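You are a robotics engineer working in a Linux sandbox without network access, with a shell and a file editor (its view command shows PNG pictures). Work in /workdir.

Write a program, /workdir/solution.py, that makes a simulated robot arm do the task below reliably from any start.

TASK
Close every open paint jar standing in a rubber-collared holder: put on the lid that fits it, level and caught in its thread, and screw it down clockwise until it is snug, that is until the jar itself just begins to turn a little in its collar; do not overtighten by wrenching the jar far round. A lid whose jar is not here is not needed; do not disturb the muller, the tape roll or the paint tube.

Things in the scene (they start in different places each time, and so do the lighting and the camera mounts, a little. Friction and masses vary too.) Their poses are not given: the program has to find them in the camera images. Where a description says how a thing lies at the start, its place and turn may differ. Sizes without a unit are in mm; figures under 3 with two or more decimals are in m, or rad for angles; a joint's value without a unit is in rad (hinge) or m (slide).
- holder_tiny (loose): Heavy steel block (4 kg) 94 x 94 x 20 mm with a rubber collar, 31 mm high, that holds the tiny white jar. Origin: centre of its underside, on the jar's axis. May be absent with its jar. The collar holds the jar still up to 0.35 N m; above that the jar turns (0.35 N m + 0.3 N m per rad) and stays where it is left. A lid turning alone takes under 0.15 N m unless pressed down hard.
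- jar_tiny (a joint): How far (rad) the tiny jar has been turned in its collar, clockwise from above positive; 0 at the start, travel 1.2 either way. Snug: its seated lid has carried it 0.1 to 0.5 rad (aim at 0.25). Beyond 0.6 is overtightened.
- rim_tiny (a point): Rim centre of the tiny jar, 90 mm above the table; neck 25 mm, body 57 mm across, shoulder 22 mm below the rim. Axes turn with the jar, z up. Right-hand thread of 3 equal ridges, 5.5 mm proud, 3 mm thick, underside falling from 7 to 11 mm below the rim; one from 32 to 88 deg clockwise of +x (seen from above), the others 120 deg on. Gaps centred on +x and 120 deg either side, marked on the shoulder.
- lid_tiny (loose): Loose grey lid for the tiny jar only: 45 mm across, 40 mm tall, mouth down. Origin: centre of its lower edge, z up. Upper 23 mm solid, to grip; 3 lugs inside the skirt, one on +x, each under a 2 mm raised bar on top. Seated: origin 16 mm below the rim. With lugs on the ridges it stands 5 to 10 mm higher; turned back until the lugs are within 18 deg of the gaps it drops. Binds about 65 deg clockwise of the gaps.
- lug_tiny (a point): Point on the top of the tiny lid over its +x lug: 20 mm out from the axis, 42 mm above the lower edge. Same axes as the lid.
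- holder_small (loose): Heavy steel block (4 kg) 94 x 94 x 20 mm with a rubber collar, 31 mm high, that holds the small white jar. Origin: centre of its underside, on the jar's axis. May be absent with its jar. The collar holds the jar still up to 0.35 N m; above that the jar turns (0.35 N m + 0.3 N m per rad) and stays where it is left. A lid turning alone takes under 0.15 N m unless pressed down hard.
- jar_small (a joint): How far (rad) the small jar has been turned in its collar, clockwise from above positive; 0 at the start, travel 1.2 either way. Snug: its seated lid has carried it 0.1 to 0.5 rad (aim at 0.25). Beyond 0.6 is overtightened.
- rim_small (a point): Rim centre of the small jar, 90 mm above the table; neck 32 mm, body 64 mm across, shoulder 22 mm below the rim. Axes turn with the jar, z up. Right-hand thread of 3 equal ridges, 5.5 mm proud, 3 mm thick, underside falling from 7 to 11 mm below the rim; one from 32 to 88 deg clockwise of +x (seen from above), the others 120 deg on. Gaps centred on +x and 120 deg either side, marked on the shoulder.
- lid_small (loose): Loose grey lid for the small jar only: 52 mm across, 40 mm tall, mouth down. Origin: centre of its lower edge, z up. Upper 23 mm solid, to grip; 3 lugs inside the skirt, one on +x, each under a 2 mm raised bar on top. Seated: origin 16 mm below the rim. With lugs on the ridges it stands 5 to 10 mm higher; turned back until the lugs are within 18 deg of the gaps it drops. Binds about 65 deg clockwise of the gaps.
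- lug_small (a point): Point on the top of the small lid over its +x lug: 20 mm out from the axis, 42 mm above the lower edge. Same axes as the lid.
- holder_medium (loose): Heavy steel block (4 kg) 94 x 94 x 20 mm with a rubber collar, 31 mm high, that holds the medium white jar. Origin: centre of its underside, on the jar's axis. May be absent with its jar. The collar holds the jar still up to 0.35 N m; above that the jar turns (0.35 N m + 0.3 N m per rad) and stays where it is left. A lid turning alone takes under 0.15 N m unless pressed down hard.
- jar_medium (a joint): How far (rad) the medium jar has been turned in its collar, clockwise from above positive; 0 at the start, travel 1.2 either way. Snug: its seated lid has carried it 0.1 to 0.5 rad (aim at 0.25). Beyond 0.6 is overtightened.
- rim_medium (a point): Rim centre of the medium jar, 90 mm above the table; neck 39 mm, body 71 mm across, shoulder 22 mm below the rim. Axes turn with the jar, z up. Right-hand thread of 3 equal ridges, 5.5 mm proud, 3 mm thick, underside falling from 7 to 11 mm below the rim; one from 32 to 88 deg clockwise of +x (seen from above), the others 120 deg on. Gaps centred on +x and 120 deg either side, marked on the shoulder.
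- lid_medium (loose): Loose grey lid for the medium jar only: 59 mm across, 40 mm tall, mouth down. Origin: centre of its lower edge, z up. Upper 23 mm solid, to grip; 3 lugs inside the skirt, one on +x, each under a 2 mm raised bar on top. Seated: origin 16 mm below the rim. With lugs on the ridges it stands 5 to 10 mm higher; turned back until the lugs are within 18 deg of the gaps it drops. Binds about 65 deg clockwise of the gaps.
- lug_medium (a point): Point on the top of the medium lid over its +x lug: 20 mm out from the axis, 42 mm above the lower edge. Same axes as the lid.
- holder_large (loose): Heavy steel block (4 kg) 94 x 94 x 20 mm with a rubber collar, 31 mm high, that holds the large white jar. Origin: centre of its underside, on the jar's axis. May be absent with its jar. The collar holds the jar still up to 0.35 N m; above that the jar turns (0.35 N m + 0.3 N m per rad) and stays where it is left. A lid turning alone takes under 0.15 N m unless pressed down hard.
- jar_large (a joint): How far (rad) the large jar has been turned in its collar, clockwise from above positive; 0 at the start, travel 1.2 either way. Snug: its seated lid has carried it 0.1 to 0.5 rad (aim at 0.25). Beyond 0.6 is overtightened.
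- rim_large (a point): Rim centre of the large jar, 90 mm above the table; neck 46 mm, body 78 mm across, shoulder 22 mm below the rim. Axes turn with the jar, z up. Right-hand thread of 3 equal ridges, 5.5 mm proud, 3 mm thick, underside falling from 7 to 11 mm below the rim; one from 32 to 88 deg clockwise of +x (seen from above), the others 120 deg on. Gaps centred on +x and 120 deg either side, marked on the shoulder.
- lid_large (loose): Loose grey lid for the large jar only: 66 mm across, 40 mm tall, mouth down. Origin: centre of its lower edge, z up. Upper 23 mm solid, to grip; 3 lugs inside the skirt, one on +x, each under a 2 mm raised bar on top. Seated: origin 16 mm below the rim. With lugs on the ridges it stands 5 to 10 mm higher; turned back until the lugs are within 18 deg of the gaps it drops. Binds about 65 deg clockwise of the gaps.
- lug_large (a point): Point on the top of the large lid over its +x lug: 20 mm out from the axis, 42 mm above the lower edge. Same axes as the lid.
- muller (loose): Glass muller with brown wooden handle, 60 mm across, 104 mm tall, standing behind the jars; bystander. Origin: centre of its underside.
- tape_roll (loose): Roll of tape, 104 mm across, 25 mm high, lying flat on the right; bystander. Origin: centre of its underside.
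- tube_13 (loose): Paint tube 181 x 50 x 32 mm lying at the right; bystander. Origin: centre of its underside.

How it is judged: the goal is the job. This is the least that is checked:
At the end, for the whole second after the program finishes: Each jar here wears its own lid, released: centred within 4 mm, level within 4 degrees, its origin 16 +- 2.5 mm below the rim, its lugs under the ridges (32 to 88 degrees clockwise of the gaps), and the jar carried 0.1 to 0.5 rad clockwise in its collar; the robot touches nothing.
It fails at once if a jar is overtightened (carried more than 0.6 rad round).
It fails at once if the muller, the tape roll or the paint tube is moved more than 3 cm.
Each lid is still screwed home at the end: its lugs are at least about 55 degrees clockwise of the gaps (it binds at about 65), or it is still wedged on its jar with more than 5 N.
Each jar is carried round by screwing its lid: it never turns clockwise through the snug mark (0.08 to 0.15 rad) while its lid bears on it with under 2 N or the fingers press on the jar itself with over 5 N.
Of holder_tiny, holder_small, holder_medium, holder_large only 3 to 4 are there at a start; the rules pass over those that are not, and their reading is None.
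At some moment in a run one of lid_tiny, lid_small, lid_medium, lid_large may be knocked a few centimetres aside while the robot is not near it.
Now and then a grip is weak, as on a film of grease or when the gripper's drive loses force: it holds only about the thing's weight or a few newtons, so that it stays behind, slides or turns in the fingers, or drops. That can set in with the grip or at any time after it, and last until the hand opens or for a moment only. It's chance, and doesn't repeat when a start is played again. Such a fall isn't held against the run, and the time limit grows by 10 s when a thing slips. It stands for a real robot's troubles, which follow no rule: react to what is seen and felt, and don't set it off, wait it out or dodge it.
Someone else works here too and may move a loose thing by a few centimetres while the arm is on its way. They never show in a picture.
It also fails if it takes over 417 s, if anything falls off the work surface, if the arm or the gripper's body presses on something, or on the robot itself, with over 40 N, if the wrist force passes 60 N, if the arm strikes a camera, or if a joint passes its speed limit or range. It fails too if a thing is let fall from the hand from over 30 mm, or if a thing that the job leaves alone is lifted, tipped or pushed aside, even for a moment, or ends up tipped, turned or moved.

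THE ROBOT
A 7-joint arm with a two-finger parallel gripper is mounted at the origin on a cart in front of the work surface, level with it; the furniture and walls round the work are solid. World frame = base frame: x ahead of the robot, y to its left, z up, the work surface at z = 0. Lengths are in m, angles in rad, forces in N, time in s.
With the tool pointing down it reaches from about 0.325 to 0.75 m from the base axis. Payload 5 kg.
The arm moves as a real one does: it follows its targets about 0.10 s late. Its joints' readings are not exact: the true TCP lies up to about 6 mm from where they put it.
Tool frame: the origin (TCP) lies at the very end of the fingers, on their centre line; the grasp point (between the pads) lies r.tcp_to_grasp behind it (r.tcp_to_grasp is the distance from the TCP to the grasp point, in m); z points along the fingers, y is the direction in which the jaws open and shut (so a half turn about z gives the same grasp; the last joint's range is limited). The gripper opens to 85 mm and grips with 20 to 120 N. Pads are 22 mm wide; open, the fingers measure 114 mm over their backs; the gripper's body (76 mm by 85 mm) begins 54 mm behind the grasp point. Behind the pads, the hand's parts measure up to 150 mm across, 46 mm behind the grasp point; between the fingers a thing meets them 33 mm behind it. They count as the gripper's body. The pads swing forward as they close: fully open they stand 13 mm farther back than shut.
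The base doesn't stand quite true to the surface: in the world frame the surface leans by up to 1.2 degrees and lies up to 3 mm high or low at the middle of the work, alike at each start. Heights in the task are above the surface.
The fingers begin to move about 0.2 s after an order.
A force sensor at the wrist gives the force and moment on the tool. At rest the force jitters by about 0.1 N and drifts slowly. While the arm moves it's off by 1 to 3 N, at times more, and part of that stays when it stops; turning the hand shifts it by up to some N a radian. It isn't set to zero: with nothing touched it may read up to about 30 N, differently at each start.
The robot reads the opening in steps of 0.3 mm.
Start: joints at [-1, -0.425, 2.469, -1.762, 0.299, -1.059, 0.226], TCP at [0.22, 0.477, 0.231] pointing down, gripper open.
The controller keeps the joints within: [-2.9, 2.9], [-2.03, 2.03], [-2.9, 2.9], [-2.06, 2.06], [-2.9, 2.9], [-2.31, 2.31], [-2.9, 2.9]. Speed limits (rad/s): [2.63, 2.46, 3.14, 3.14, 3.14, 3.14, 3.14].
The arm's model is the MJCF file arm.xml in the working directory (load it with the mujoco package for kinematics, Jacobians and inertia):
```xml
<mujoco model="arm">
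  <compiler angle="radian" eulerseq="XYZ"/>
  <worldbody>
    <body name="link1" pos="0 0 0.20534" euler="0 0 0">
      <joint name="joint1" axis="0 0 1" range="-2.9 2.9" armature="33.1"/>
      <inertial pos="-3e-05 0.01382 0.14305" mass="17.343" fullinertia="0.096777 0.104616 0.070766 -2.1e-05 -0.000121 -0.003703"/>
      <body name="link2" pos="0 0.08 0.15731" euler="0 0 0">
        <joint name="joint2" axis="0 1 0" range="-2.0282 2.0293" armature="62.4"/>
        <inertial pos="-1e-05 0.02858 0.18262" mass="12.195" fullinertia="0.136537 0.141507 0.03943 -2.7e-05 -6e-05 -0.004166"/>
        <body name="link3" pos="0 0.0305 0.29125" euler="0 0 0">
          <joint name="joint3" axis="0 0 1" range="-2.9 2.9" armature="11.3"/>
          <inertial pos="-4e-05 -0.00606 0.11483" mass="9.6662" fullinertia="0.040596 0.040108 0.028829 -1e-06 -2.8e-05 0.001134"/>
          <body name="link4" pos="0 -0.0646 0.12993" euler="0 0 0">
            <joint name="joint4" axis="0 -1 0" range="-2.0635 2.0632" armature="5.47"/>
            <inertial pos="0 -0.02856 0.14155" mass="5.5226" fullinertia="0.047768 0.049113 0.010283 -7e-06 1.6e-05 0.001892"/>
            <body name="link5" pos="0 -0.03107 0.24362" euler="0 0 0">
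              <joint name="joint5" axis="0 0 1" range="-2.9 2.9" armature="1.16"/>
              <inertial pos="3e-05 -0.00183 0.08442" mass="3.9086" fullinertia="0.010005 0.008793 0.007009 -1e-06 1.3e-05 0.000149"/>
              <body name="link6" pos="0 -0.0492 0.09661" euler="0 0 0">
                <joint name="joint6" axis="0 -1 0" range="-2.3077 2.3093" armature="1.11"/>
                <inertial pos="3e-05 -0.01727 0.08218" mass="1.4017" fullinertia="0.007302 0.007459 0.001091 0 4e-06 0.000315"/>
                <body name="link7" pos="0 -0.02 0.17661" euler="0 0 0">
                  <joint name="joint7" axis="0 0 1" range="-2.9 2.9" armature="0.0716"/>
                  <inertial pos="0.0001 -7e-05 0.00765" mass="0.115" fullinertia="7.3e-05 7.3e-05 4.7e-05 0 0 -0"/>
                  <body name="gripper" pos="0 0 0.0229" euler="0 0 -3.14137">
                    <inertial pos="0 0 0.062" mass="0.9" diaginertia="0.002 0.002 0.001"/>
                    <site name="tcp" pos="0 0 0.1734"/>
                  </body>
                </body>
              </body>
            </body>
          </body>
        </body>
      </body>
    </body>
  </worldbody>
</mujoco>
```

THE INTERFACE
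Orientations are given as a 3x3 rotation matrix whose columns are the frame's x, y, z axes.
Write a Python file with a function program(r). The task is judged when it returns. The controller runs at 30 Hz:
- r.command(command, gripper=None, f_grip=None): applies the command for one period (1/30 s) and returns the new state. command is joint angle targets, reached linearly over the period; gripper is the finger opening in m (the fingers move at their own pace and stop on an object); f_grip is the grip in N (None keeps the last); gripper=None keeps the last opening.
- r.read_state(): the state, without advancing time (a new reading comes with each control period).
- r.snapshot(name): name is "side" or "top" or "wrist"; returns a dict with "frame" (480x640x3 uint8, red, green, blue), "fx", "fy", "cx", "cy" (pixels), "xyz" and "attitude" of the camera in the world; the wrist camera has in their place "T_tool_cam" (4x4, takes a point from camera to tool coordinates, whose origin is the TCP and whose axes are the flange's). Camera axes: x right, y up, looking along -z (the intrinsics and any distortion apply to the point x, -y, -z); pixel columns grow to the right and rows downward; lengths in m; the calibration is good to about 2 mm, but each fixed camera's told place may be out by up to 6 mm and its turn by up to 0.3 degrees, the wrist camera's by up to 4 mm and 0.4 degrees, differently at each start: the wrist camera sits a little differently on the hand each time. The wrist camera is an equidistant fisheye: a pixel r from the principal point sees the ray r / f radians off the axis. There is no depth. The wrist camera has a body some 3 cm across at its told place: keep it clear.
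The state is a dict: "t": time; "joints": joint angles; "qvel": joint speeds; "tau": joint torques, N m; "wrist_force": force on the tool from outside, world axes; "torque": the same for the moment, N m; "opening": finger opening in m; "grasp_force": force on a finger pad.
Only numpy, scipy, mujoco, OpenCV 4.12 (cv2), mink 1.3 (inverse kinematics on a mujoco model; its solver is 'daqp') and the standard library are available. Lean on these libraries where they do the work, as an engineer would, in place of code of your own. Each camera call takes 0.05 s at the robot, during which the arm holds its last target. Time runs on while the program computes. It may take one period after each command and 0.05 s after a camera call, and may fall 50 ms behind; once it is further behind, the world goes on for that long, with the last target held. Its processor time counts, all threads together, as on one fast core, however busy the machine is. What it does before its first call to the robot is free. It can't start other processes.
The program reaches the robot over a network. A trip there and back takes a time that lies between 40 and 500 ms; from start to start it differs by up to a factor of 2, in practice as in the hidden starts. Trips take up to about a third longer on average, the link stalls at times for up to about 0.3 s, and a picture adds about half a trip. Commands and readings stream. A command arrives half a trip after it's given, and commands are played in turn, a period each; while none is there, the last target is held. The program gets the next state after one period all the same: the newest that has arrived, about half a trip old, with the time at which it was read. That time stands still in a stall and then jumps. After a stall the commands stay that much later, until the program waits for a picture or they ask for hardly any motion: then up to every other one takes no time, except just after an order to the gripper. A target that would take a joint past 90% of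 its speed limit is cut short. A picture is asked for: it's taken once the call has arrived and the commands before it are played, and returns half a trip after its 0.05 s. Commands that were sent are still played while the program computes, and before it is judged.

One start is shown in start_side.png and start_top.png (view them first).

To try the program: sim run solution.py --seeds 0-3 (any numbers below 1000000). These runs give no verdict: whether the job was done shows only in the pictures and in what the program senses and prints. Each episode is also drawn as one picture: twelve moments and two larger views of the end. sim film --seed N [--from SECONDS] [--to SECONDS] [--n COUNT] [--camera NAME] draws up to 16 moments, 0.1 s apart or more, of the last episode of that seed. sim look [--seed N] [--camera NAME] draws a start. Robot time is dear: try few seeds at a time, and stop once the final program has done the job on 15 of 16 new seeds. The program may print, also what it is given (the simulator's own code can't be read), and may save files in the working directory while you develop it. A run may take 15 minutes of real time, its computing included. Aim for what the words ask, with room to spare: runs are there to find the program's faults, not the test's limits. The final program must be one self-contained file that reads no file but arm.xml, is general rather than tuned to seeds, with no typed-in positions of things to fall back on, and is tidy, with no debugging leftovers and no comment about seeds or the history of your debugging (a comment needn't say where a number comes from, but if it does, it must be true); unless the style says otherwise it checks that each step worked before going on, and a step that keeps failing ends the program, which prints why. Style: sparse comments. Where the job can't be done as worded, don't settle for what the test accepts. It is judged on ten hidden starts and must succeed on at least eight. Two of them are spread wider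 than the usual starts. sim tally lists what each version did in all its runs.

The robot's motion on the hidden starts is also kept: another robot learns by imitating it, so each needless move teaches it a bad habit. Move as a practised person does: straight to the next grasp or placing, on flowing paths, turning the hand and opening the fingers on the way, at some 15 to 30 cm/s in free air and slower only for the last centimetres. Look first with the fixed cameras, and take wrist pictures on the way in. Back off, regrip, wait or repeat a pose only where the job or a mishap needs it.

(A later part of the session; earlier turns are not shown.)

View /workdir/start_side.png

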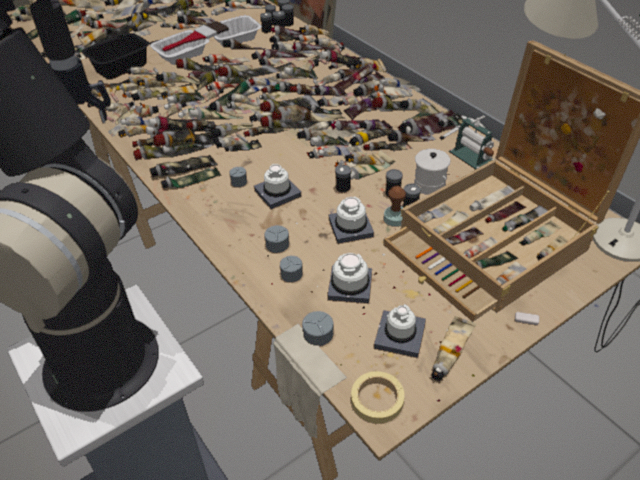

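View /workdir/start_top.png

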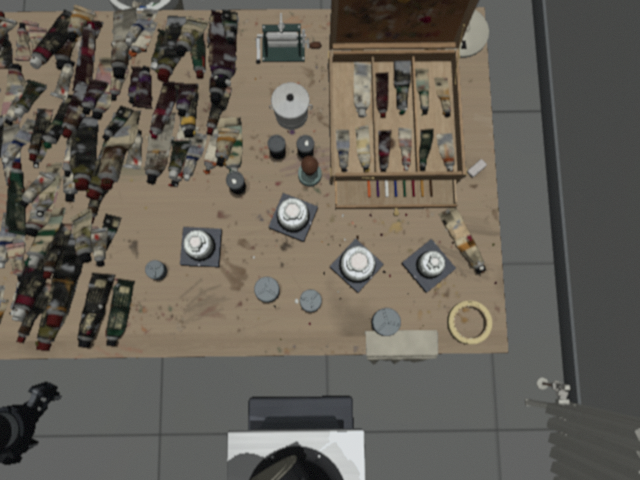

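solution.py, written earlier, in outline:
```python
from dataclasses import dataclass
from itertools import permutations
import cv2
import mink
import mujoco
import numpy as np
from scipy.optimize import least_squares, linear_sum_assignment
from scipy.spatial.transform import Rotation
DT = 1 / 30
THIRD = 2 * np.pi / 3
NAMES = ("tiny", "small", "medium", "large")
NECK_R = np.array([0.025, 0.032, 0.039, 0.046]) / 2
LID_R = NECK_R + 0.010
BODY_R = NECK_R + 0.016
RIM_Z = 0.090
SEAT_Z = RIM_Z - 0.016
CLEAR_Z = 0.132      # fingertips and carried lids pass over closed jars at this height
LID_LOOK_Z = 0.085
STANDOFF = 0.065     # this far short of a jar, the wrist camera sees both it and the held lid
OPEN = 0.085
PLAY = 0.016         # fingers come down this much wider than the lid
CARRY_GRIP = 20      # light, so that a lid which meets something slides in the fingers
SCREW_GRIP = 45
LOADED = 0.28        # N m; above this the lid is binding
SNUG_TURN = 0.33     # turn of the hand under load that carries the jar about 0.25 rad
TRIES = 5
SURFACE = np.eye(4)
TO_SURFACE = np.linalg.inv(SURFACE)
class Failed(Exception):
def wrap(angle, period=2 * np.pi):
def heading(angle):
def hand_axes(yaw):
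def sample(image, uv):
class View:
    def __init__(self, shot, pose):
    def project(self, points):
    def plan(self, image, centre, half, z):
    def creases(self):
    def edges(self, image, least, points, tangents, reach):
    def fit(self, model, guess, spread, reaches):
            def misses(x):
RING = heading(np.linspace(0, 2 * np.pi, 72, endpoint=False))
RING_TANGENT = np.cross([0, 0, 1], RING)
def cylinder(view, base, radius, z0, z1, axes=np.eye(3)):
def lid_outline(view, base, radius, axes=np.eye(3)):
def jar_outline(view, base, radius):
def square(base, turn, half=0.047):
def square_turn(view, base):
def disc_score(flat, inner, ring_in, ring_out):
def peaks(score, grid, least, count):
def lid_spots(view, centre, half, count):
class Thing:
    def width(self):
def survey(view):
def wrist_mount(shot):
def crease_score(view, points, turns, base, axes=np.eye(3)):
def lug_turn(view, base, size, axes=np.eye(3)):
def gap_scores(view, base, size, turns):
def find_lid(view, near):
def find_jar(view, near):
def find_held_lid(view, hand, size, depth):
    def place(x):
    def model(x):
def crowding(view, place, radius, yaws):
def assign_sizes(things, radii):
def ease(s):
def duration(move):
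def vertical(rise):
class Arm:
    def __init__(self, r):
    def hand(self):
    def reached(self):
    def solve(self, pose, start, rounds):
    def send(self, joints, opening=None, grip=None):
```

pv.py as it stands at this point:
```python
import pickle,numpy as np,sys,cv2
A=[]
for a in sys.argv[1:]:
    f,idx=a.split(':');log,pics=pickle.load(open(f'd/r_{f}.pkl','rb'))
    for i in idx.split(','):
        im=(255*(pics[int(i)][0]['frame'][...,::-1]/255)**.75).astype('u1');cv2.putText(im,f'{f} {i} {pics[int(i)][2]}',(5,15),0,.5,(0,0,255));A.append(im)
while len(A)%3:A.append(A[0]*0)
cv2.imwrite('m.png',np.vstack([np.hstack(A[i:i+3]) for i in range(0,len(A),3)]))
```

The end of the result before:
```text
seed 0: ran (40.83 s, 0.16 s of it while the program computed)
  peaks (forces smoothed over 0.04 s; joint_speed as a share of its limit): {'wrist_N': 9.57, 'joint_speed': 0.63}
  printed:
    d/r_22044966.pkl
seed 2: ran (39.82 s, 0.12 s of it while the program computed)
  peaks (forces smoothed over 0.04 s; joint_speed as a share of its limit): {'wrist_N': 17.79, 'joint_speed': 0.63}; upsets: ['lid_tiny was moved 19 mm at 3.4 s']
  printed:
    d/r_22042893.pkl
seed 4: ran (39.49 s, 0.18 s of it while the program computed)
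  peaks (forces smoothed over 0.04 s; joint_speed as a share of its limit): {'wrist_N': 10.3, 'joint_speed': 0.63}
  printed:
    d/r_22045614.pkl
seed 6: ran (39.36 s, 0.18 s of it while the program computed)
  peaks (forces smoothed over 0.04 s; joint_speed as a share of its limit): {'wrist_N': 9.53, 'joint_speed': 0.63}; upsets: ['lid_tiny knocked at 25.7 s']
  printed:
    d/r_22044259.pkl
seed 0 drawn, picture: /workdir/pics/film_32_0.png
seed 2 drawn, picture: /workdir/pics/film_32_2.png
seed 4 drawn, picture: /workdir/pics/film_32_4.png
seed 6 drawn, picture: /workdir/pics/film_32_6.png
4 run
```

```bash
cd /workdir; python - <<'E'
import pickle,numpy as np,cv2
R=[]
for f in ('22044966','22042893','22045614','22044259'):
    _,p=pickle.load(open(f'd/r_{f}.pkl','rb'));A=[cv2.resize((255*(x[0]['frame'][...,::-1]/255)**.75).astype('u1'),(480,360)) for x in p]
    while len(A)<4:A.append(A[0]*0)
    R.append(np.hstack(A))
cv2.imwrite('m.png',np.vstack(R))
E
cat solution.py | sed -n '/^def find_lid/,$p'
```

View /workdir/m.png

```text
def find_lid(view, near):
    """Foot, radius and lug turn of the lid standing nearest to a place."""
    for spot in sorted(lid_spots(view, near, (0.1, 0.1), 4), key=lambda s: np.linalg.norm(s - near)):
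        x, matched = view.fit(lambda x: [lid_outline(view, np.r_[x[:2], 0], x[2])],
                              np.r_[spot[:2], 0.028], np.full(3, 0.02), (24, 8, 2, 2))
        if matched > 0.5 and abs(LID_R - x[2]).min() < 0.002:
            return np.r_[x[:2], 0], x[2]
    raise Failed("no lid standing where it was expected")


def find_jar(view, near):
    """Foot, body radius and gap turn of the open jar near a place."""
    flat, grid = view.plan(view.light, near, (0.11, 0.11), 0.06)
    score = np.max([disc_score(flat, r - 0.002, r + 0.001, r + 0.006) for r in BODY_R], 0)
    pale = view.plan(np.float32(view.cool > 0.13), near, (0.11, 0.11), 0.06)[0]
    for spot in peaks(score * (cv2.blur(pale, (25, 25)) > 0.9), grid, 0.1, 4):
        x, _ = view.fit(lambda x: [jar_outline(view, np.r_[x[:2], 0], x[2])],
                        np.r_[spot[:2], 0.034], np.full(3, 0.02), (16, 6, 2))
        size, base = abs(BODY_R - x[2]).argmin(), np.r_[x[:2], 0]
        base, round_ = view.fit(lambda x: [jar_outline(view, x, BODY_R[size])], base, np.full(3, 0.01), (3, 2))
        holder, straight = view.fit(lambda x: [(view.cool, 0.15, *square(x[:3], x[3]))],
                                    np.r_[base, square_turn(view, base)[0]], np.r_[0.01, 0.01, 0.01, 0.2], (8, 3, 2))
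        if round_ > 0.5 and straight > 0.35:
            turns = holder[3] + np.arange(4) * np.pi / 2
            base[2] = (base[2] + holder[2]) / 2
            return base, BODY_R[size], turns[gap_scores(view, base, size, turns).argmax()]
    raise Failed("no open jar where it was expected")


def find_held_lid(view, hand, size, depth):
    """The held lid's foot in hand axes, its pitch about the jaws' axis, and its lug turn."""
    axes = hand[:3, :3] * [1, -1, -1]
    by_pads = abs(RING[:, 1]) > 0.9

    def place(x):
        return hand[:3, 3] + hand[:3, :3] @ x[:3], axes @ Rotation.from_rotvec([0, x[3], 0]).as_matrix()

    def model(x):
        base, turned = place(x)
        points, tangents = cylinder(view, base, LID_R[size], 0, 0.038, turned)
        return [(view.cool, 0.05, points[~by_pads], tangents[~by_pads]),
                (view.light, 0.3, points[by_pads], tangents[by_pads])]

    x, matched = view.fit(model, [0, 0, depth, 0], np.r_[0.005, 0.001, 0.005, 0.002], (16, 6, 2, 2))
    if matched < 0.55:
        fits = [view.fit(model, [0, 0, depth + slide, 0], np.r_[0.005, 0.001, 0.01, 0.1], (24, 12, 5, 2, 2))
                for slide in (0, 0.008, 0.016)]
        x, matched = max(fits + [(x, matched + 0.08)], key=lambda fit: fit[1])
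    if matched < 0.35:
        raise Failed("the lid was not recognised in the fingers")
    base, turned = place(x)
    return x[:3], x[3], lug_turn(view, base, size, turned)


def crowding(view, place, radius, yaws):
    """For each hand yaw, how much of the table under the opened fingers is not bare wood."""
    out, side = np.meshgrid(np.linspace(radius + 0.008, radius + 0.034, 9), np.linspace(-0.016, 0.016, 9))
    out, side = np.r_[out.ravel(), -out.ravel()][:, None], np.tile(side.ravel(), 2)[:, None]
    uv = view.project(place + [0, 0, 0.02] + out * heading(yaws + np.pi / 2)[:, None] + side * heading(yaws)[:, None])
    taken = (sample(view.cool, uv) > 0.12) | (sample(view.green, uv) > 0.05)
    if view.fisheye:
        behind_fingers = (uv[..., 1] > 295) & (abs(uv[..., 0] - view.shot["cx"]) > 90)
        taken = np.where(behind_fingers, 0.2, taken)
    return taken.mean(1)


def assign_sizes(things, radii):
    cost = np.array([(radii - thing.radius) ** 2 * (100 if thing.sure else 1) for thing in things])
    for i, size in zip(*linear_sum_assignment(cost)):
        things[i].size = size


# ---------------------------------------------------------------- motion

def ease(s):
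    s = np.clip(s, 0, 1)
    return s ** 3 * (10 - 15 * s + 6 * s * s)


def duration(move):
    return max(0.8 + np.linalg.norm(move[:3]) / 0.28, 0.45 + abs(move[3]) / 1.5)


def vertical(rise):
    return np.array([0, 0, rise, 0])


class Arm:
    def __init__(self, r):
        self.r = r
        self.model = mujoco.MjModel.from_xml_path("arm.xml")
        self.data = mujoco.MjData(self.model)
        self.config = mink.Configuration(self.model)
        self.reach = mink.FrameTask("tcp", "site", position_cost=1, orientation_cost=1)
        self.elbow_up = mink.PostureTask(self.model, [0, 0, 0.003, 0, 0, 0, 0])
        self.elbow_up.set_target(np.zeros(7))
        self.model.jnt_range[:] *= 0.99
        self.limits = [mink.ConfigurationLimit(self.model)]
        self.state = r.read_state()
        self.joints = self.state["joints"]
        self.pose = None

    def hand(self):
        """The hand's frame as the joints last read it."""
        self.data.qpos[:] = self.state["joints"]
        mujoco.mj_kinematics(self.model, self.data)
        frame = np.eye(4)
        frame[:3, :3], frame[:3, 3] = self.data.site_xmat[0].reshape(3, 3), self.data.site_xpos[0]
        return TO_SURFACE @ frame

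    def reached(self):
        hand = self.hand()
        return np.r_[hand[:3, 3], self.pose[3] + wrap(np.arctan2(hand[1, 0], hand[0, 0]) - self.pose[3])]

    def solve(self, pose, start, rounds):
        frame = np.eye(4)
        frame[:3, :3], frame[:3, 3] = hand_axes(pose[3]), pose[:3]
        self.reach.set_target(mink.SE3.from_matrix(SURFACE @ frame))
        self.config.update(start)
        for _ in range(rounds):
            velocity = mink.solve_ik(self.config, [self.reach, self.elbow_up], 1, "daqp", 1e-4, limits=self.limits)
            self.config.integrate_inplace(velocity, 1)
        return self.config.q.copy()

    def send(self, joints, opening=None, grip=None):
        self.joints = joints
        self.state = self.r.command(joints, opening, grip)

    def step(self, pose, opening=None, grip=None):
        self.pose = np.array(pose)
        self.send(self.solve(pose, self.joints, 2), opening, grip)

    def hold(self, seconds, until=lambda: False):
        for _ in range(round(seconds / DT)):
            if until():
                return True
            self.send(self.joints)
        return until()

    def unfold(self, pose, height):
        """Leave the folded start for an elbow-up posture, to which no straight hand path leads."""
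        azimuth = np.arctan2(pose[1], pose[0])
        start = self.joints
        above = self.solve(np.r_[pose[:2], height, pose[3]], np.r_[azimuth, 0.5, 0, -1.6, 0, -1, azimuth - pose[3]], 25)
        goal = self.solve(pose, above, 5)
        span = abs(above - start).max() / 1.05
        for t in np.arange(DT, span + 0.4, DT):
            self.send(start + (above - start) * ease(t / span) + (goal - above) * ease(t - span + 0.6))
        self.pose = np.array(pose)

    def glide(self, legs, opening=None, grip=None, stop=lambda: False, braking=0.3):
        """Play overlapping smooth moves, each (displacement, start time, duration); False if stopped."""
        start, end = self.pose, max(t0 + span for _, t0, span in legs)
        t, rate = 0, 1
        while t < end and rate > 0:
            if rate < 1 or stop():
                rate = max(0, rate - DT / braking)
            t += rate * DT
            self.step(start + sum(move * ease((t - t0) / span) for move, t0, span in legs), opening, grip)
        return rate == 1

    def move(self, pose, **options):
        return self.glide([(pose - self.pose, 0, duration(pose - self.pose))], **options)

    def hop(self, pose, height, **options):
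        """Up to a height, across and down, with rounded corners."""
        up, down = vertical(height - self.pose[2]), vertical(pose[2] - height)
        across = pose - self.pose - up - down
        if np.linalg.norm(across[:2]) < 0.02:
            return self.move(pose, **options)
        t1 = 0.45 * duration(up) if up[2] > 0.01 else 0
        t2 = t1 + duration(across) - (0.6 if down[2] < -0.01 else 1) * duration(down)
        legs = [(up, 0, duration(up)), (across, t1, duration(across)), (down, t2, duration(down))]
        return self.glide(legs, **options)

    def settled(self):
        miss = self.reached() - self.pose
        return np.linalg.norm(miss[:3] * [1, 1, 0.6]) < 0.001 and abs(self.state["qvel"][:4]).max() < 0.012


class TwistGauge:
    """Torque about the tool axis. The wrist sensor's zero swings with the hand's yaw, so it is fitted as a
    sine, to readings in free air and to the last joint's own torque, which is noisy but doesn't drift."""

    def __init__(self, arm):
        self.arm, self.previous = arm, arm.state
        self.normal, self.sums = np.diag([1e-3, 0.05, 0.05]), np.zeros(3)

    def terms(self):
        yaw = self.arm.reached()[3]
        return np.array([1, np.cos(yaw), np.sin(yaw)])

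    def learn(self, load=0.0, weight=10):
        terms = self.terms()
        self.normal += weight * np.outer(terms, terms)
        self.sums += weight * terms * (self.arm.state["torque"][2] - load)

    def read(self):
        now, before = self.arm.state, self.previous
        self.previous = now
        if 0.02 < now["t"] - before["t"] < 0.06 and now["qvel"][6] > 0.1:
            acceleration = (now["qvel"][6] - before["qvel"][6]) / (now["t"] - before["t"])
            self.learn(now["tau"][6] - 0.18 - 0.06 * acceleration, 1)
        return now["torque"][2] - self.terms() @ np.linalg.solve(self.normal, self.sums)


# ---------------------------------------------------------------- the job

def grasp_height(width):
    """TCP height over a lid's foot that puts the fingertips, which swing back as they part, 15 mm up it."""
    return 0.015 - 0.057 + np.sqrt(0.057 ** 2 - (width / 2 - 0.0055) ** 2)


def azimuth_of(place):
    return np.arctan2(place[1], place[0])


class Job:
    def __init__(self, r):
        self.r, self.arm = r, Arm(r)
        self.gauge = TwistGauge(self.arm)
        self.held = self.last_held = self.rest = None
        self.top = self.top_view()
        self.mount = wrist_mount(r.snapshot("wrist"))
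        self.jars, self.lids = survey(self.top)
        if not self.jars or not self.lids:
            raise Failed("no jars or no lids in the top picture")

    def top_view(self):
        shot = self.r.snapshot("top")
        pose = np.eye(4)
        pose[:3, :3], pose[:3, 3] = shot["attitude"], shot["xyz"]
        return View(shot, TO_SURFACE @ pose)

    def wrist_view(self, steady=False):
        for _ in range(3):
            self.arm.hold(0.25 if steady else 0.15)
            shot = self.r.snapshot("wrist")
            self.arm.state = self.r.read_state()
            if not steady or self.arm.settled():
                break
        self.gauge.learn()
        return View(shot, self.arm.hand() @ self.mount)

    def pairs(self):
        """Lid and jar pairs still to do."""
        assign_sizes(self.jars, BODY_R)
        assign_sizes(self.lids, LID_R)
        return [(lid, jar) for jar in self.jars for lid in self.lids if lid.size == jar.size and not jar.done]

    def next_pair(self):
        def length(order):
            stops = [self.arm.hand()[:3, 3]] + [thing.place for pair in order for thing in pair]
            return np.linalg.norm(np.diff(stops, axis=0)[:, :2], axis=1).sum()

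        return min(permutations(self.pairs()), key=lambda order: (order[0][0] is not self.held, length(order)))[0]

    def holding(self, lid):
        held = abs(self.arm.state["opening"] - lid.width) < 0.005
        if held:
            self.last_held = self.arm.reached()
        return held

    def look_pose(self, lid, jar):
        azimuth = azimuth_of(jar.place)
        yaw = azimuth + np.clip(wrap(azimuth_of(jar.place - lid.place) - azimuth), -0.6, 1.3)
        return np.r_[jar.place[:2] - STANDOFF * heading(yaw)[:2], CLEAR_Z + grasp_height(lid.width), yaw]

    def grasp_yaw(self, view, lid, wanted):
        """The yaw nearest to the wanted one at which fingers and knuckles have room."""
        yaws = azimuth_of(lid.place) + np.radians(np.arange(-100, 101, 5))
        cost = 0.1 * abs(yaws - wanted) + 3 * np.maximum(crowding(view, lid.place, LID_R[lid.size], yaws) - 0.04, 0)
        for jar in self.jars:
            for side in (-1, 1):
                knuckles = lid.place + 0.055 * side * heading(yaws + np.pi / 2)
                room = np.linalg.norm((knuckles - jar.place)[:, :2], axis=1) - BODY_R[jar.size]
                cost += 40 * np.maximum(0.04 - room, 0)
        return yaws[cost.argmin()]

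    def go_to_lid(self, lid, jar):
        """Look at the lid from just above it; returns the grasp pose."""
        arm = self.arm
        yaw = self.look_pose(lid, jar)[3]
        if arm.pose is not None:
            yaw = (yaw + arm.pose[3]) / 2
        pose = np.r_[lid.place[:2], LID_LOOK_Z, self.grasp_yaw(self.top, lid, yaw)]
        if arm.pose is None:
            arm.unfold(pose, CLEAR_Z + 0.01)
        else:
            arm.hop(pose, CLEAR_Z, opening=OPEN)
        view = self.wrist_view()
        lid.place, lid.radius = find_lid(view, lid.place)
        lid.sure = True
        self.pairs()
        return np.r_[lid.place[:2], grasp_height(lid.width + PLAY), self.grasp_yaw(view, lid, pose[3])]

    def close_on(self, lid):
        """Close gently, rising as the pads swing forward so that they don't press the lid down."""
        arm = self.arm
        start, wide = arm.pose, lid.width + PLAY
        for t in np.arange(DT, 2, DT):
            rise = grasp_height(np.clip(wide - 0.04 * (t - 0.1), lid.width, wide)) - grasp_height(wide)
            arm.step(start + vertical(rise), wide - 0.04 * t if t < 0.5 else 0, CARRY_GRIP)
            if t > 0.5 and arm.state["opening"] < lid.width + 0.002:
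                break
        if not self.holding(lid):
            raise Failed("the fingers did not close on the lid")
        self.held = lid

    def let_go(self, lid, opening=OPEN):
        arm = self.arm
        arm.send(arm.joints, opening)
        self.held = None
        if not arm.hold(2, until=lambda: arm.state["opening"] > lid.width + 0.002):
            raise Failed("the fingers did not open")

    def pick(self, lid, pose):
        arm = self.arm
        rest = arm.state["wrist_force"]
        down = vertical(pose[2] - arm.pose[2])
        shift = pose - arm.pose - down
        aim = 0.5 + np.linalg.norm(shift[:2]) / 0.15 + abs(shift[3]) / 1.5
        legs = [(shift, 0, aim), (down, max(0, aim - 0.65), 1.1)]
        if not arm.glide(legs, opening=lid.width + PLAY, grip=CARRY_GRIP, braking=DT,
                         stop=lambda: arm.state["wrist_force"][2] - rest[2] > 10):
            raise Failed("the fingers met something on the way down")
        self.close_on(lid)

    def set_down(self, lid, depth):
        """Put the held lid back where it was taken from."""
        arm = self.arm
        arm.hop(np.r_[lid.place[:2], depth + 0.012, arm.pose[3]], arm.pose[2])
        arm.hold(0.4)
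        rest = arm.state["wrist_force"][2]
        while arm.state["wrist_force"][2] - rest < 3 and arm.pose[2] > depth + 0.002:
            arm.step(arm.pose - vertical(0.008 * DT))
        self.let_go(lid)

    def seat(self, lid, jar):
        """Bring the held lid down over the neck, lugs in the gaps; returns its foot in hand axes."""
        arm = self.arm
        pose = self.look_pose(lid, jar)
        if not arm.hop(pose, pose[2], stop=lambda: not self.holding(lid)):
            raise Failed("the lid slipped out of the fingers")
        view = self.wrist_view(steady=True)
        if not self.holding(lid):
            raise Failed("the lid slipped out of the fingers")
        jar.place, jar.radius, gaps = find_jar(view, jar.place)
        jar.sure = True
        foot, pitch, lugs = find_held_lid(view, arm.hand(), lid.size, grasp_height(lid.width))
        if (lid, jar) not in self.pairs():
            raise Failed("the lid is not the size of this jar")
        if abs(pitch) > 0.05 or foot[2] > grasp_height(lid.width) + 0.013:
            self.set_down(lid, foot[2])
            raise Failed("the lid slid in the fingers")
        turn = wrap(gaps - lugs - arm.pose[3], THIRD)
        if arm.joints[6] - turn > 1.0:
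            turn += THIRD
        yaw = arm.pose[3] + turn
        goal = np.r_[jar.place + [0, 0, SEAT_Z + 0.0015] - hand_axes(yaw) @ foot, yaw]
        self.lower(lid, goal)
        return foot

    def lower(self, lid, goal):
        """Swing over the jar and sink, slowing to a creep at the rim and feeling for anything in the way."""
        arm = self.arm
        start, span = arm.pose, duration((goal - arm.pose) * [1, 1, 0, 1])
        height = start[2] - goal[2]
        self.rest = arm.state["wrist_force"]
        for t in np.arange(DT, span + 6, DT):
            seen = arm.reached()[2] - goal[2]
            if not self.holding(lid):
                raise Failed("the lid slipped out of the fingers")
            if seen > 0.025:
                self.rest = arm.state["wrist_force"]
            if 0.016 < seen < 0.03:
                self.gauge.learn(weight=3)
            if height < 0.0005 and seen < 0.003:
                return
            if arm.state["wrist_force"][2] - self.rest[2] > 6 and seen > 0.003:
                arm.step(arm.pose + vertical(seen - height))
                break
            speed = min(0.1 * ease((t - span + 0.6) / 0.5), 0.01 + 3.5 * max(height - 0.017, 0))
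            if height > 0.013 or seen - height < 0.0045:
                height = max(height - speed * DT, 0)
            pose = start + (goal - start) * ease(t / span)
            arm.step(np.r_[pose[:2], goal[2] + height, pose[3]])
        raise Failed("the lid did not drop into the thread")

    def twist(self, foot, loaded, free_turn):
        """Turn clockwise about the lid's axis, bearing lightly on it; returns the turn made under load.

        Readings come late, so the command never leads them by more than the turn still wanted.
        """
        arm = self.arm
        start = arm.pose.copy()
        centre = start[:3] + hand_axes(start[3]) @ foot
        room = min(2.8 - arm.joints[6], 2.0)
        turn = seen = speed = drop = 0.0
        touched = binding = False
        for _ in range(round(8 / DT)):
            hand, force = arm.reached(), arm.state["wrist_force"] - self.rest
            torque = self.gauge.read()
            advance, seen = start[3] - hand[3] - seen, start[3] - hand[3]
            if torque > LOADED:
                loaded += advance if binding else min(advance, np.interp(torque, [LOADED, 0.35, 0.5], [0, 0.04, 0.6]))
            elif binding:
                loaded = max(0, loaded - 0.04)
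            binding = torque > LOADED
            if loaded > SNUG_TURN - 0.04 or torque > 0.52:
                return SNUG_TURN
            if seen > room - 0.02:
                break
            goal = min(max(seen + SNUG_TURN - loaded, 0 if loaded else free_turn), room)
            speed = min(speed + 2.5 * DT, 0.9, np.sqrt(3 * max(goal - turn, 0)))
            turn += min(speed * DT, max(goal - turn, 0))

            touched |= force[2] > 2.5
            sunk = start[2] - hand[2]
            wanted = sunk + (3 - force[2]) / 50000 if touched else max(sunk + 0.0008, drop)
            drop += np.clip(0.2 * (np.clip(wanted, -0.012, 0.005) - drop), -0.0002, 0.0002)
            centre[:2] += 0.0001 * DT * (force[:2] - np.clip(force[:2], -6, 6))
            yaw = start[3] - turn
            arm.step(np.r_[centre - [0, 0, drop] - hand_axes(yaw) @ foot, yaw], grip=SCREW_GRIP)
        return loaded

    def screw(self, lid, jar, foot):
        arm = self.arm
        loaded = self.twist(foot, 0, 1.25)
        for _ in range(TRIES):
            if loaded > SNUG_TURN - 0.08:
                self.let_go(lid)
                jar.done = lid.done = True
                return
            print(f"{NAMES[lid.size]} lid: it turned in the fingers; taking a new grip")
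            self.let_go(lid, lid.width + PLAY)
            yaw = max(azimuth_of(jar.place) - 0.2, arm.pose[3] + 0.6)
            arm.move(np.r_[jar.place + [0, 0, SEAT_Z + grasp_height(lid.width + PLAY)], yaw])
            self.gauge.learn()
            self.close_on(lid)
            foot = np.array([0, 0, grasp_height(lid.width)])
            loaded = self.twist(foot, loaded, 0)
        raise Failed("the lid does not bind")

    def recover(self, lid):
        arm = self.arm
        if self.held is lid and not self.holding(lid):
            self.held = None
            lid.place = np.r_[self.last_held[:2], 0]
            arm.move(np.r_[arm.pose[:2], CLEAR_Z + 0.02, arm.pose[3]], opening=OPEN)
            self.wrist_view()

    def close_jar(self, lid, jar):
        if self.held is not lid:
            pose = self.go_to_lid(lid, jar)
            if (lid, jar) not in self.pairs():
                return
            self.pick(lid, pose)
        self.screw(lid, jar, self.seat(lid, jar))

    def run(self):
        while self.pairs():
            lid, jar = self.next_pair()
            try:
                self.close_jar(lid, jar)
            except Failed as reason:
                print(f"{NAMES[lid.size]} lid: {reason}", round(self.arm.state["t"], 1), self.last_held)
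                lid.failures += 1
                if lid.failures == TRIES:
                    raise
                self.recover(lid)
        self.arm.move(np.r_[self.arm.pose[:2], CLEAR_Z + 0.01, self.arm.pose[3]])


def program(r):
    try:
        Job(r).run()
    except Failed as reason:
        print(f"stopped: {reason}")
```

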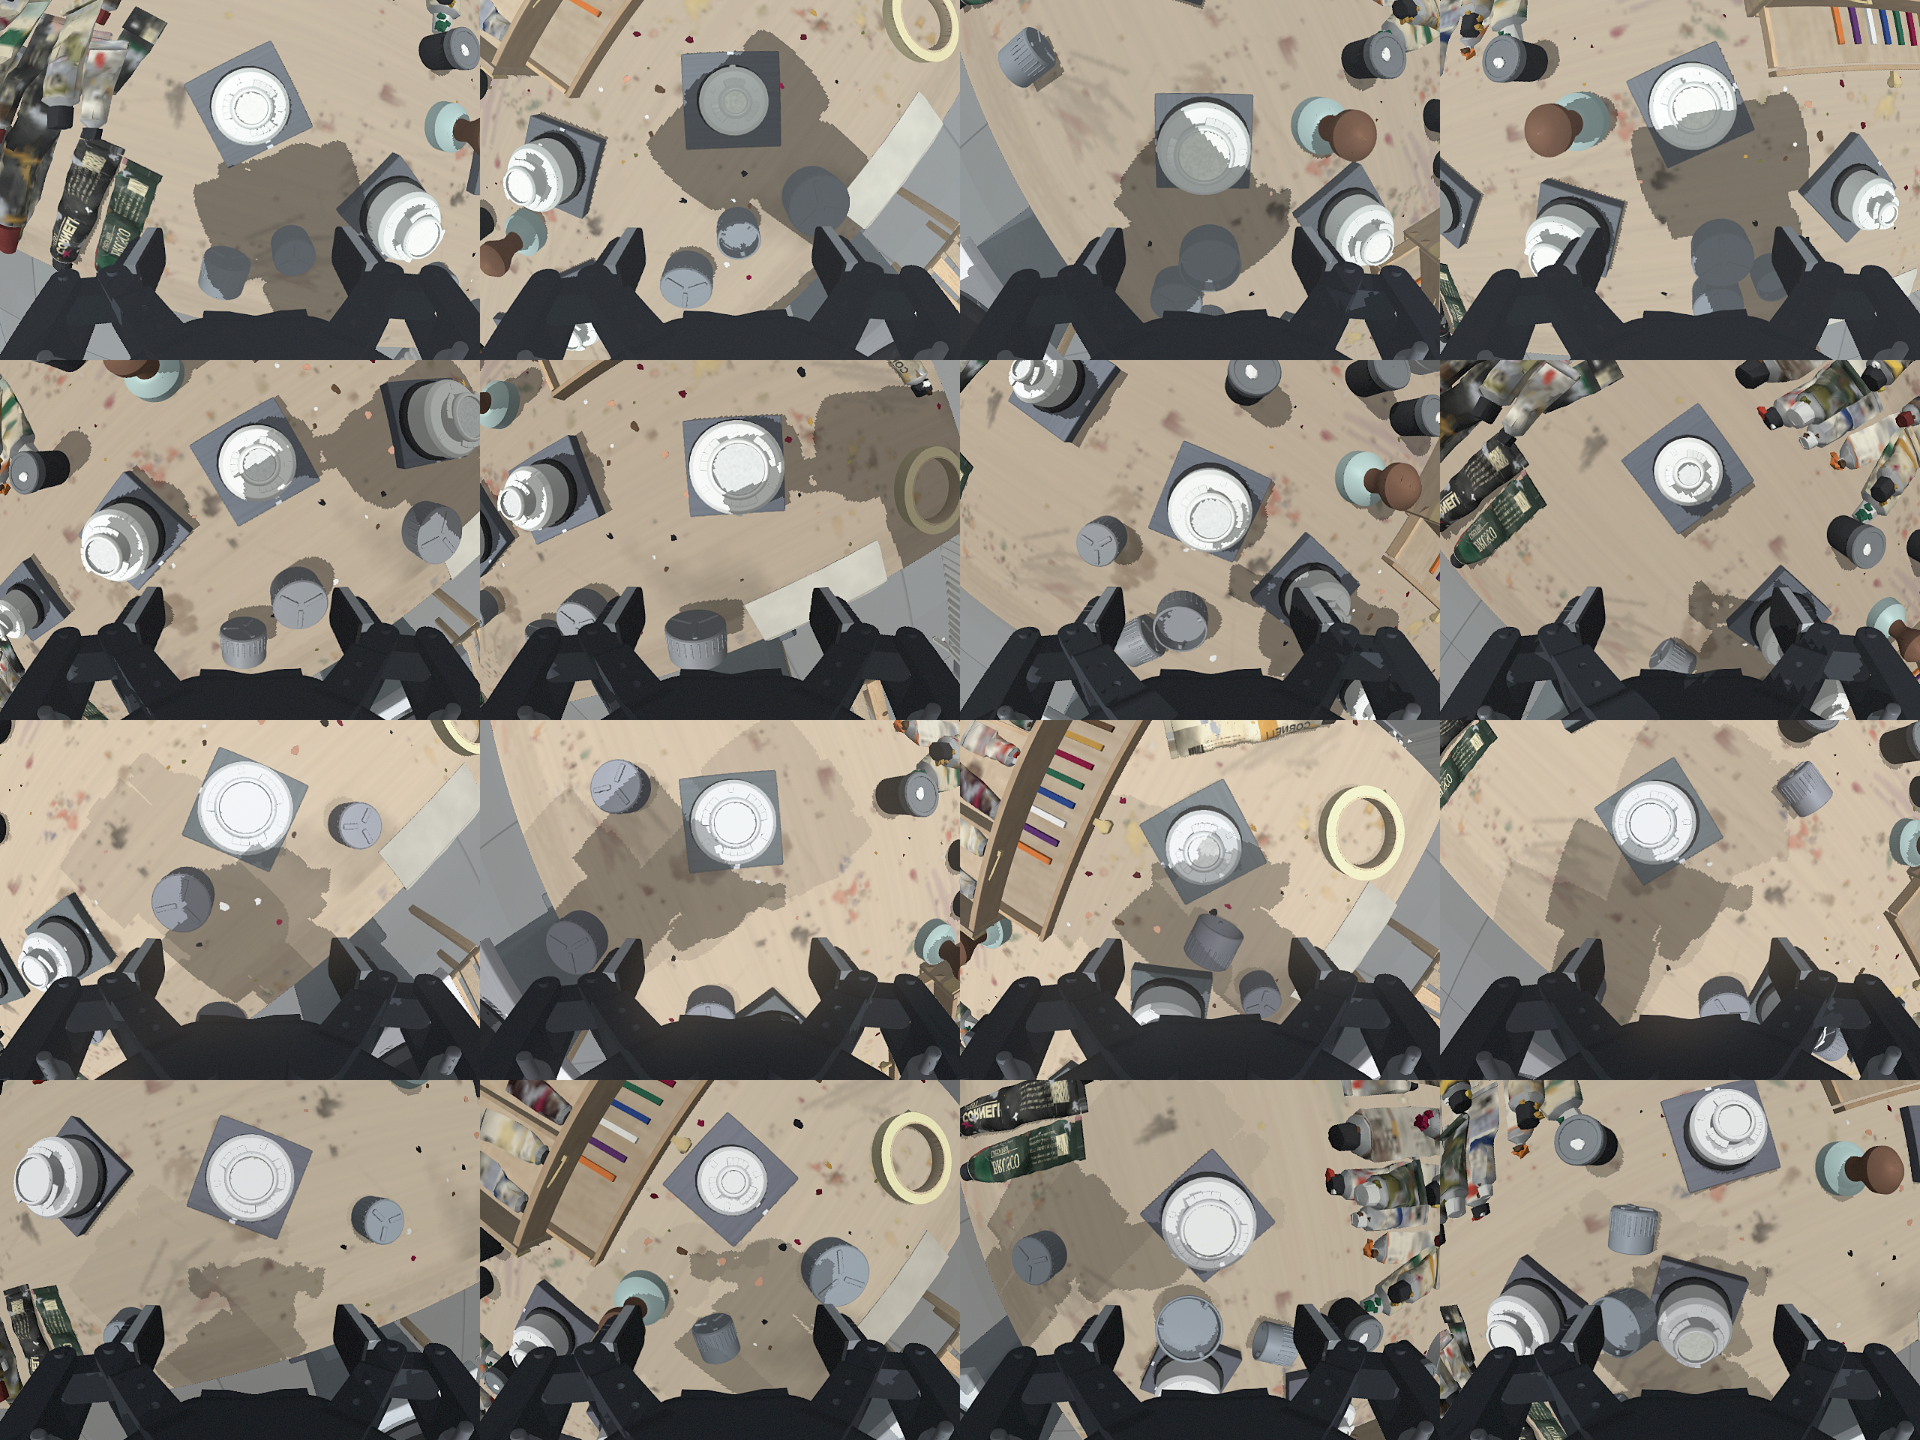

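```bash
cd /workdir; cat > a14.py <<'E'
from solution import *
import pickle,glob
np.set_printoptions(precision=1,suppress=True,linewidth=200)
def lying_outline(view, centre, turn, radius):
    axis = heading(turn)
    along = (view.pose[:3, 3] - centre) @ axis
    up = view.pose[:3, 3] - centre - along * axis
    edge = np.arccos(radius / np.linalg.norm(up))
    up /= np.linalg.norm(up)
    run = np.linspace(0.016, -0.016, 16)
    parts = []
    for end in (1, -1):
        arc = end * np.linspace(edge, 2 * np.pi - edge if end * along > 0.02 else -edge, 24)[2:-2]
        for angle, offset in ((arc, np.full(20, 0.0195)), (np.full(16, -end * edge), run)):
            parts.append(centre + np.outer(end * offset, axis) + radius * (np.outer(np.cos(angle), up) + np.outer(np.sin(angle), np.cross(axis, up))))
    tangents = np.vstack([np.gradient(part, axis=0) for part in parts])
    return view.cool, 0.05, np.vstack(parts), tangents / np.linalg.norm(tangents, axis=1, keepdims=True)
def bars(v,base,n):
    bar = np.vstack([np.linspace([0.007, y, 0.041], [LID_R[n] - 0.005, y, 0.041], 24) for y in (-0.0025, 0.0025)]);sc=crease_score(v,bar,np.radians(np.arange(120)),base);return sc.max()/np.median(sc)
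A=[]
for f in ('22044966','22042893','22045614','22044259'):
  for sh,pose,k,_ in pickle.load(open(f'd/r_{f}.pkl','rb'))[1]:
    v=View(sh,pose);cr=v.creases()
    for spot in lid_spots(v,pose[:3,3],(.2,.2),8):
        uv=v.project(spot+[0,0,.02])
        if not(50<uv[0]<590 and 50<uv[1]<(400 if abs(uv[0]-325)<100 else 300)):continue
        x,m=v.fit(lambda x:[lid_outline(v,np.r_[x[:2],0],x[2])],np.r_[spot[:2],.028],np.full(3,.02),(24,8,2,2));n=abs(LID_R-x[2]).argmin();b=bars(v,np.r_[x[:2],0],n)
        F=[(v.fit(lambda x:[lying_outline(v,np.r_[x[:2],R],x[2],R)],np.r_[spot[:2],t],np.r_[.02,.02,.5],(20,8,3,2)),R) for R in LID_R for t in np.arange(4)*np.pi/4]
        (y,m2),R=max(F,key=lambda a:a[0][1])
        if max(m,m2)<.45: continue
        a,o=np.meshgrid(np.linspace(-.9,.9,50),np.linspace(.005,.015,8));ax=heading(y[2]);sd=heading(y[2]+np.pi/2)
        rib=[sample(cr,v.project(np.r_[y[:2],R]+e*o[...,None]*ax+R*np.sin(a)[...,None]*sd+R*np.cos(a)[...,None]*[0,0,1])).mean()*1e3 for e in (1,-1)]
        im=(255*(sh['frame'][...,::-1]/255)**.6).astype('u1').copy()
        if m2>m: cv2.circle(im,np.int32(v.project(np.r_[y[:2],2*R]+ax*.028*(1 if rib[0]>rib[1] else -1))).tolist(),3,(0,0,255),-1)
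        im=cv2.resize(cv2.getRectSubPix(im,(130,130),uv.tolist()),(270,270),interpolation=cv2.INTER_CUBIC)
        cv2.putText(im,f'up {m:.2f} D{x[2]*2e3:.1f} bar {b:.1f}',(2,14),0,.5,(0,0,200),1);cv2.putText(im,f'ly {m2:.2f} {R*2e3:.0f} rib {rib[0]:.1f} {rib[1]:.1f}',(2,262),0,.5,(200,0,0),1);A.append(im)
while len(A)%7:A.append(A[0]*0)
cv2.imwrite('m.png',np.vstack([np.hstack(A[i:i+7]) for i in range(0,len(A),7)]))
for f in ('22021772','22025031','22020270','22018177'):
    log,pics=pickle.load(open(f'd/r_{f}.pkl','rb'));out=[]
    for sh,pose,t,tag in pics:
        if tag in('seat','tour'):
            v=View(sh,pose);p=pose[:3,3]-(pose[:3,1]*[1,1,0])*(.004 if tag=='seat' else .019);out.append((tag,round(float(np.median(v.plan(v.cool,p,(.012,.012),.1)[0])),2)))
    print(out)
E
python a14.py
```

View /workdir/m.png

```text
[('seat', 0.2), ('seat', 0.22), ('seat', 0.24), ('tour', 0.33), ('tour', 0.32), ('tour', 0.33)]
[('seat', 0.27), ('seat', 0.27), ('seat', 0.26), ('seat', 0.27), ('tour', 0.39), ('tour', 0.39), ('tour', 0.39), ('tour', 0.39)]
[('seat', 0.29), ('seat', 0.29), ('seat', 0.29), ('seat', 0.28), ('tour', 0.32), ('tour', 0.33), ('tour', 0.32)]
[('seat', 0.28), ('seat', 0.27), ('seat', 0.23), ('tour', 0.34), ('tour', 0.34), ('tour', 0.34)]
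```

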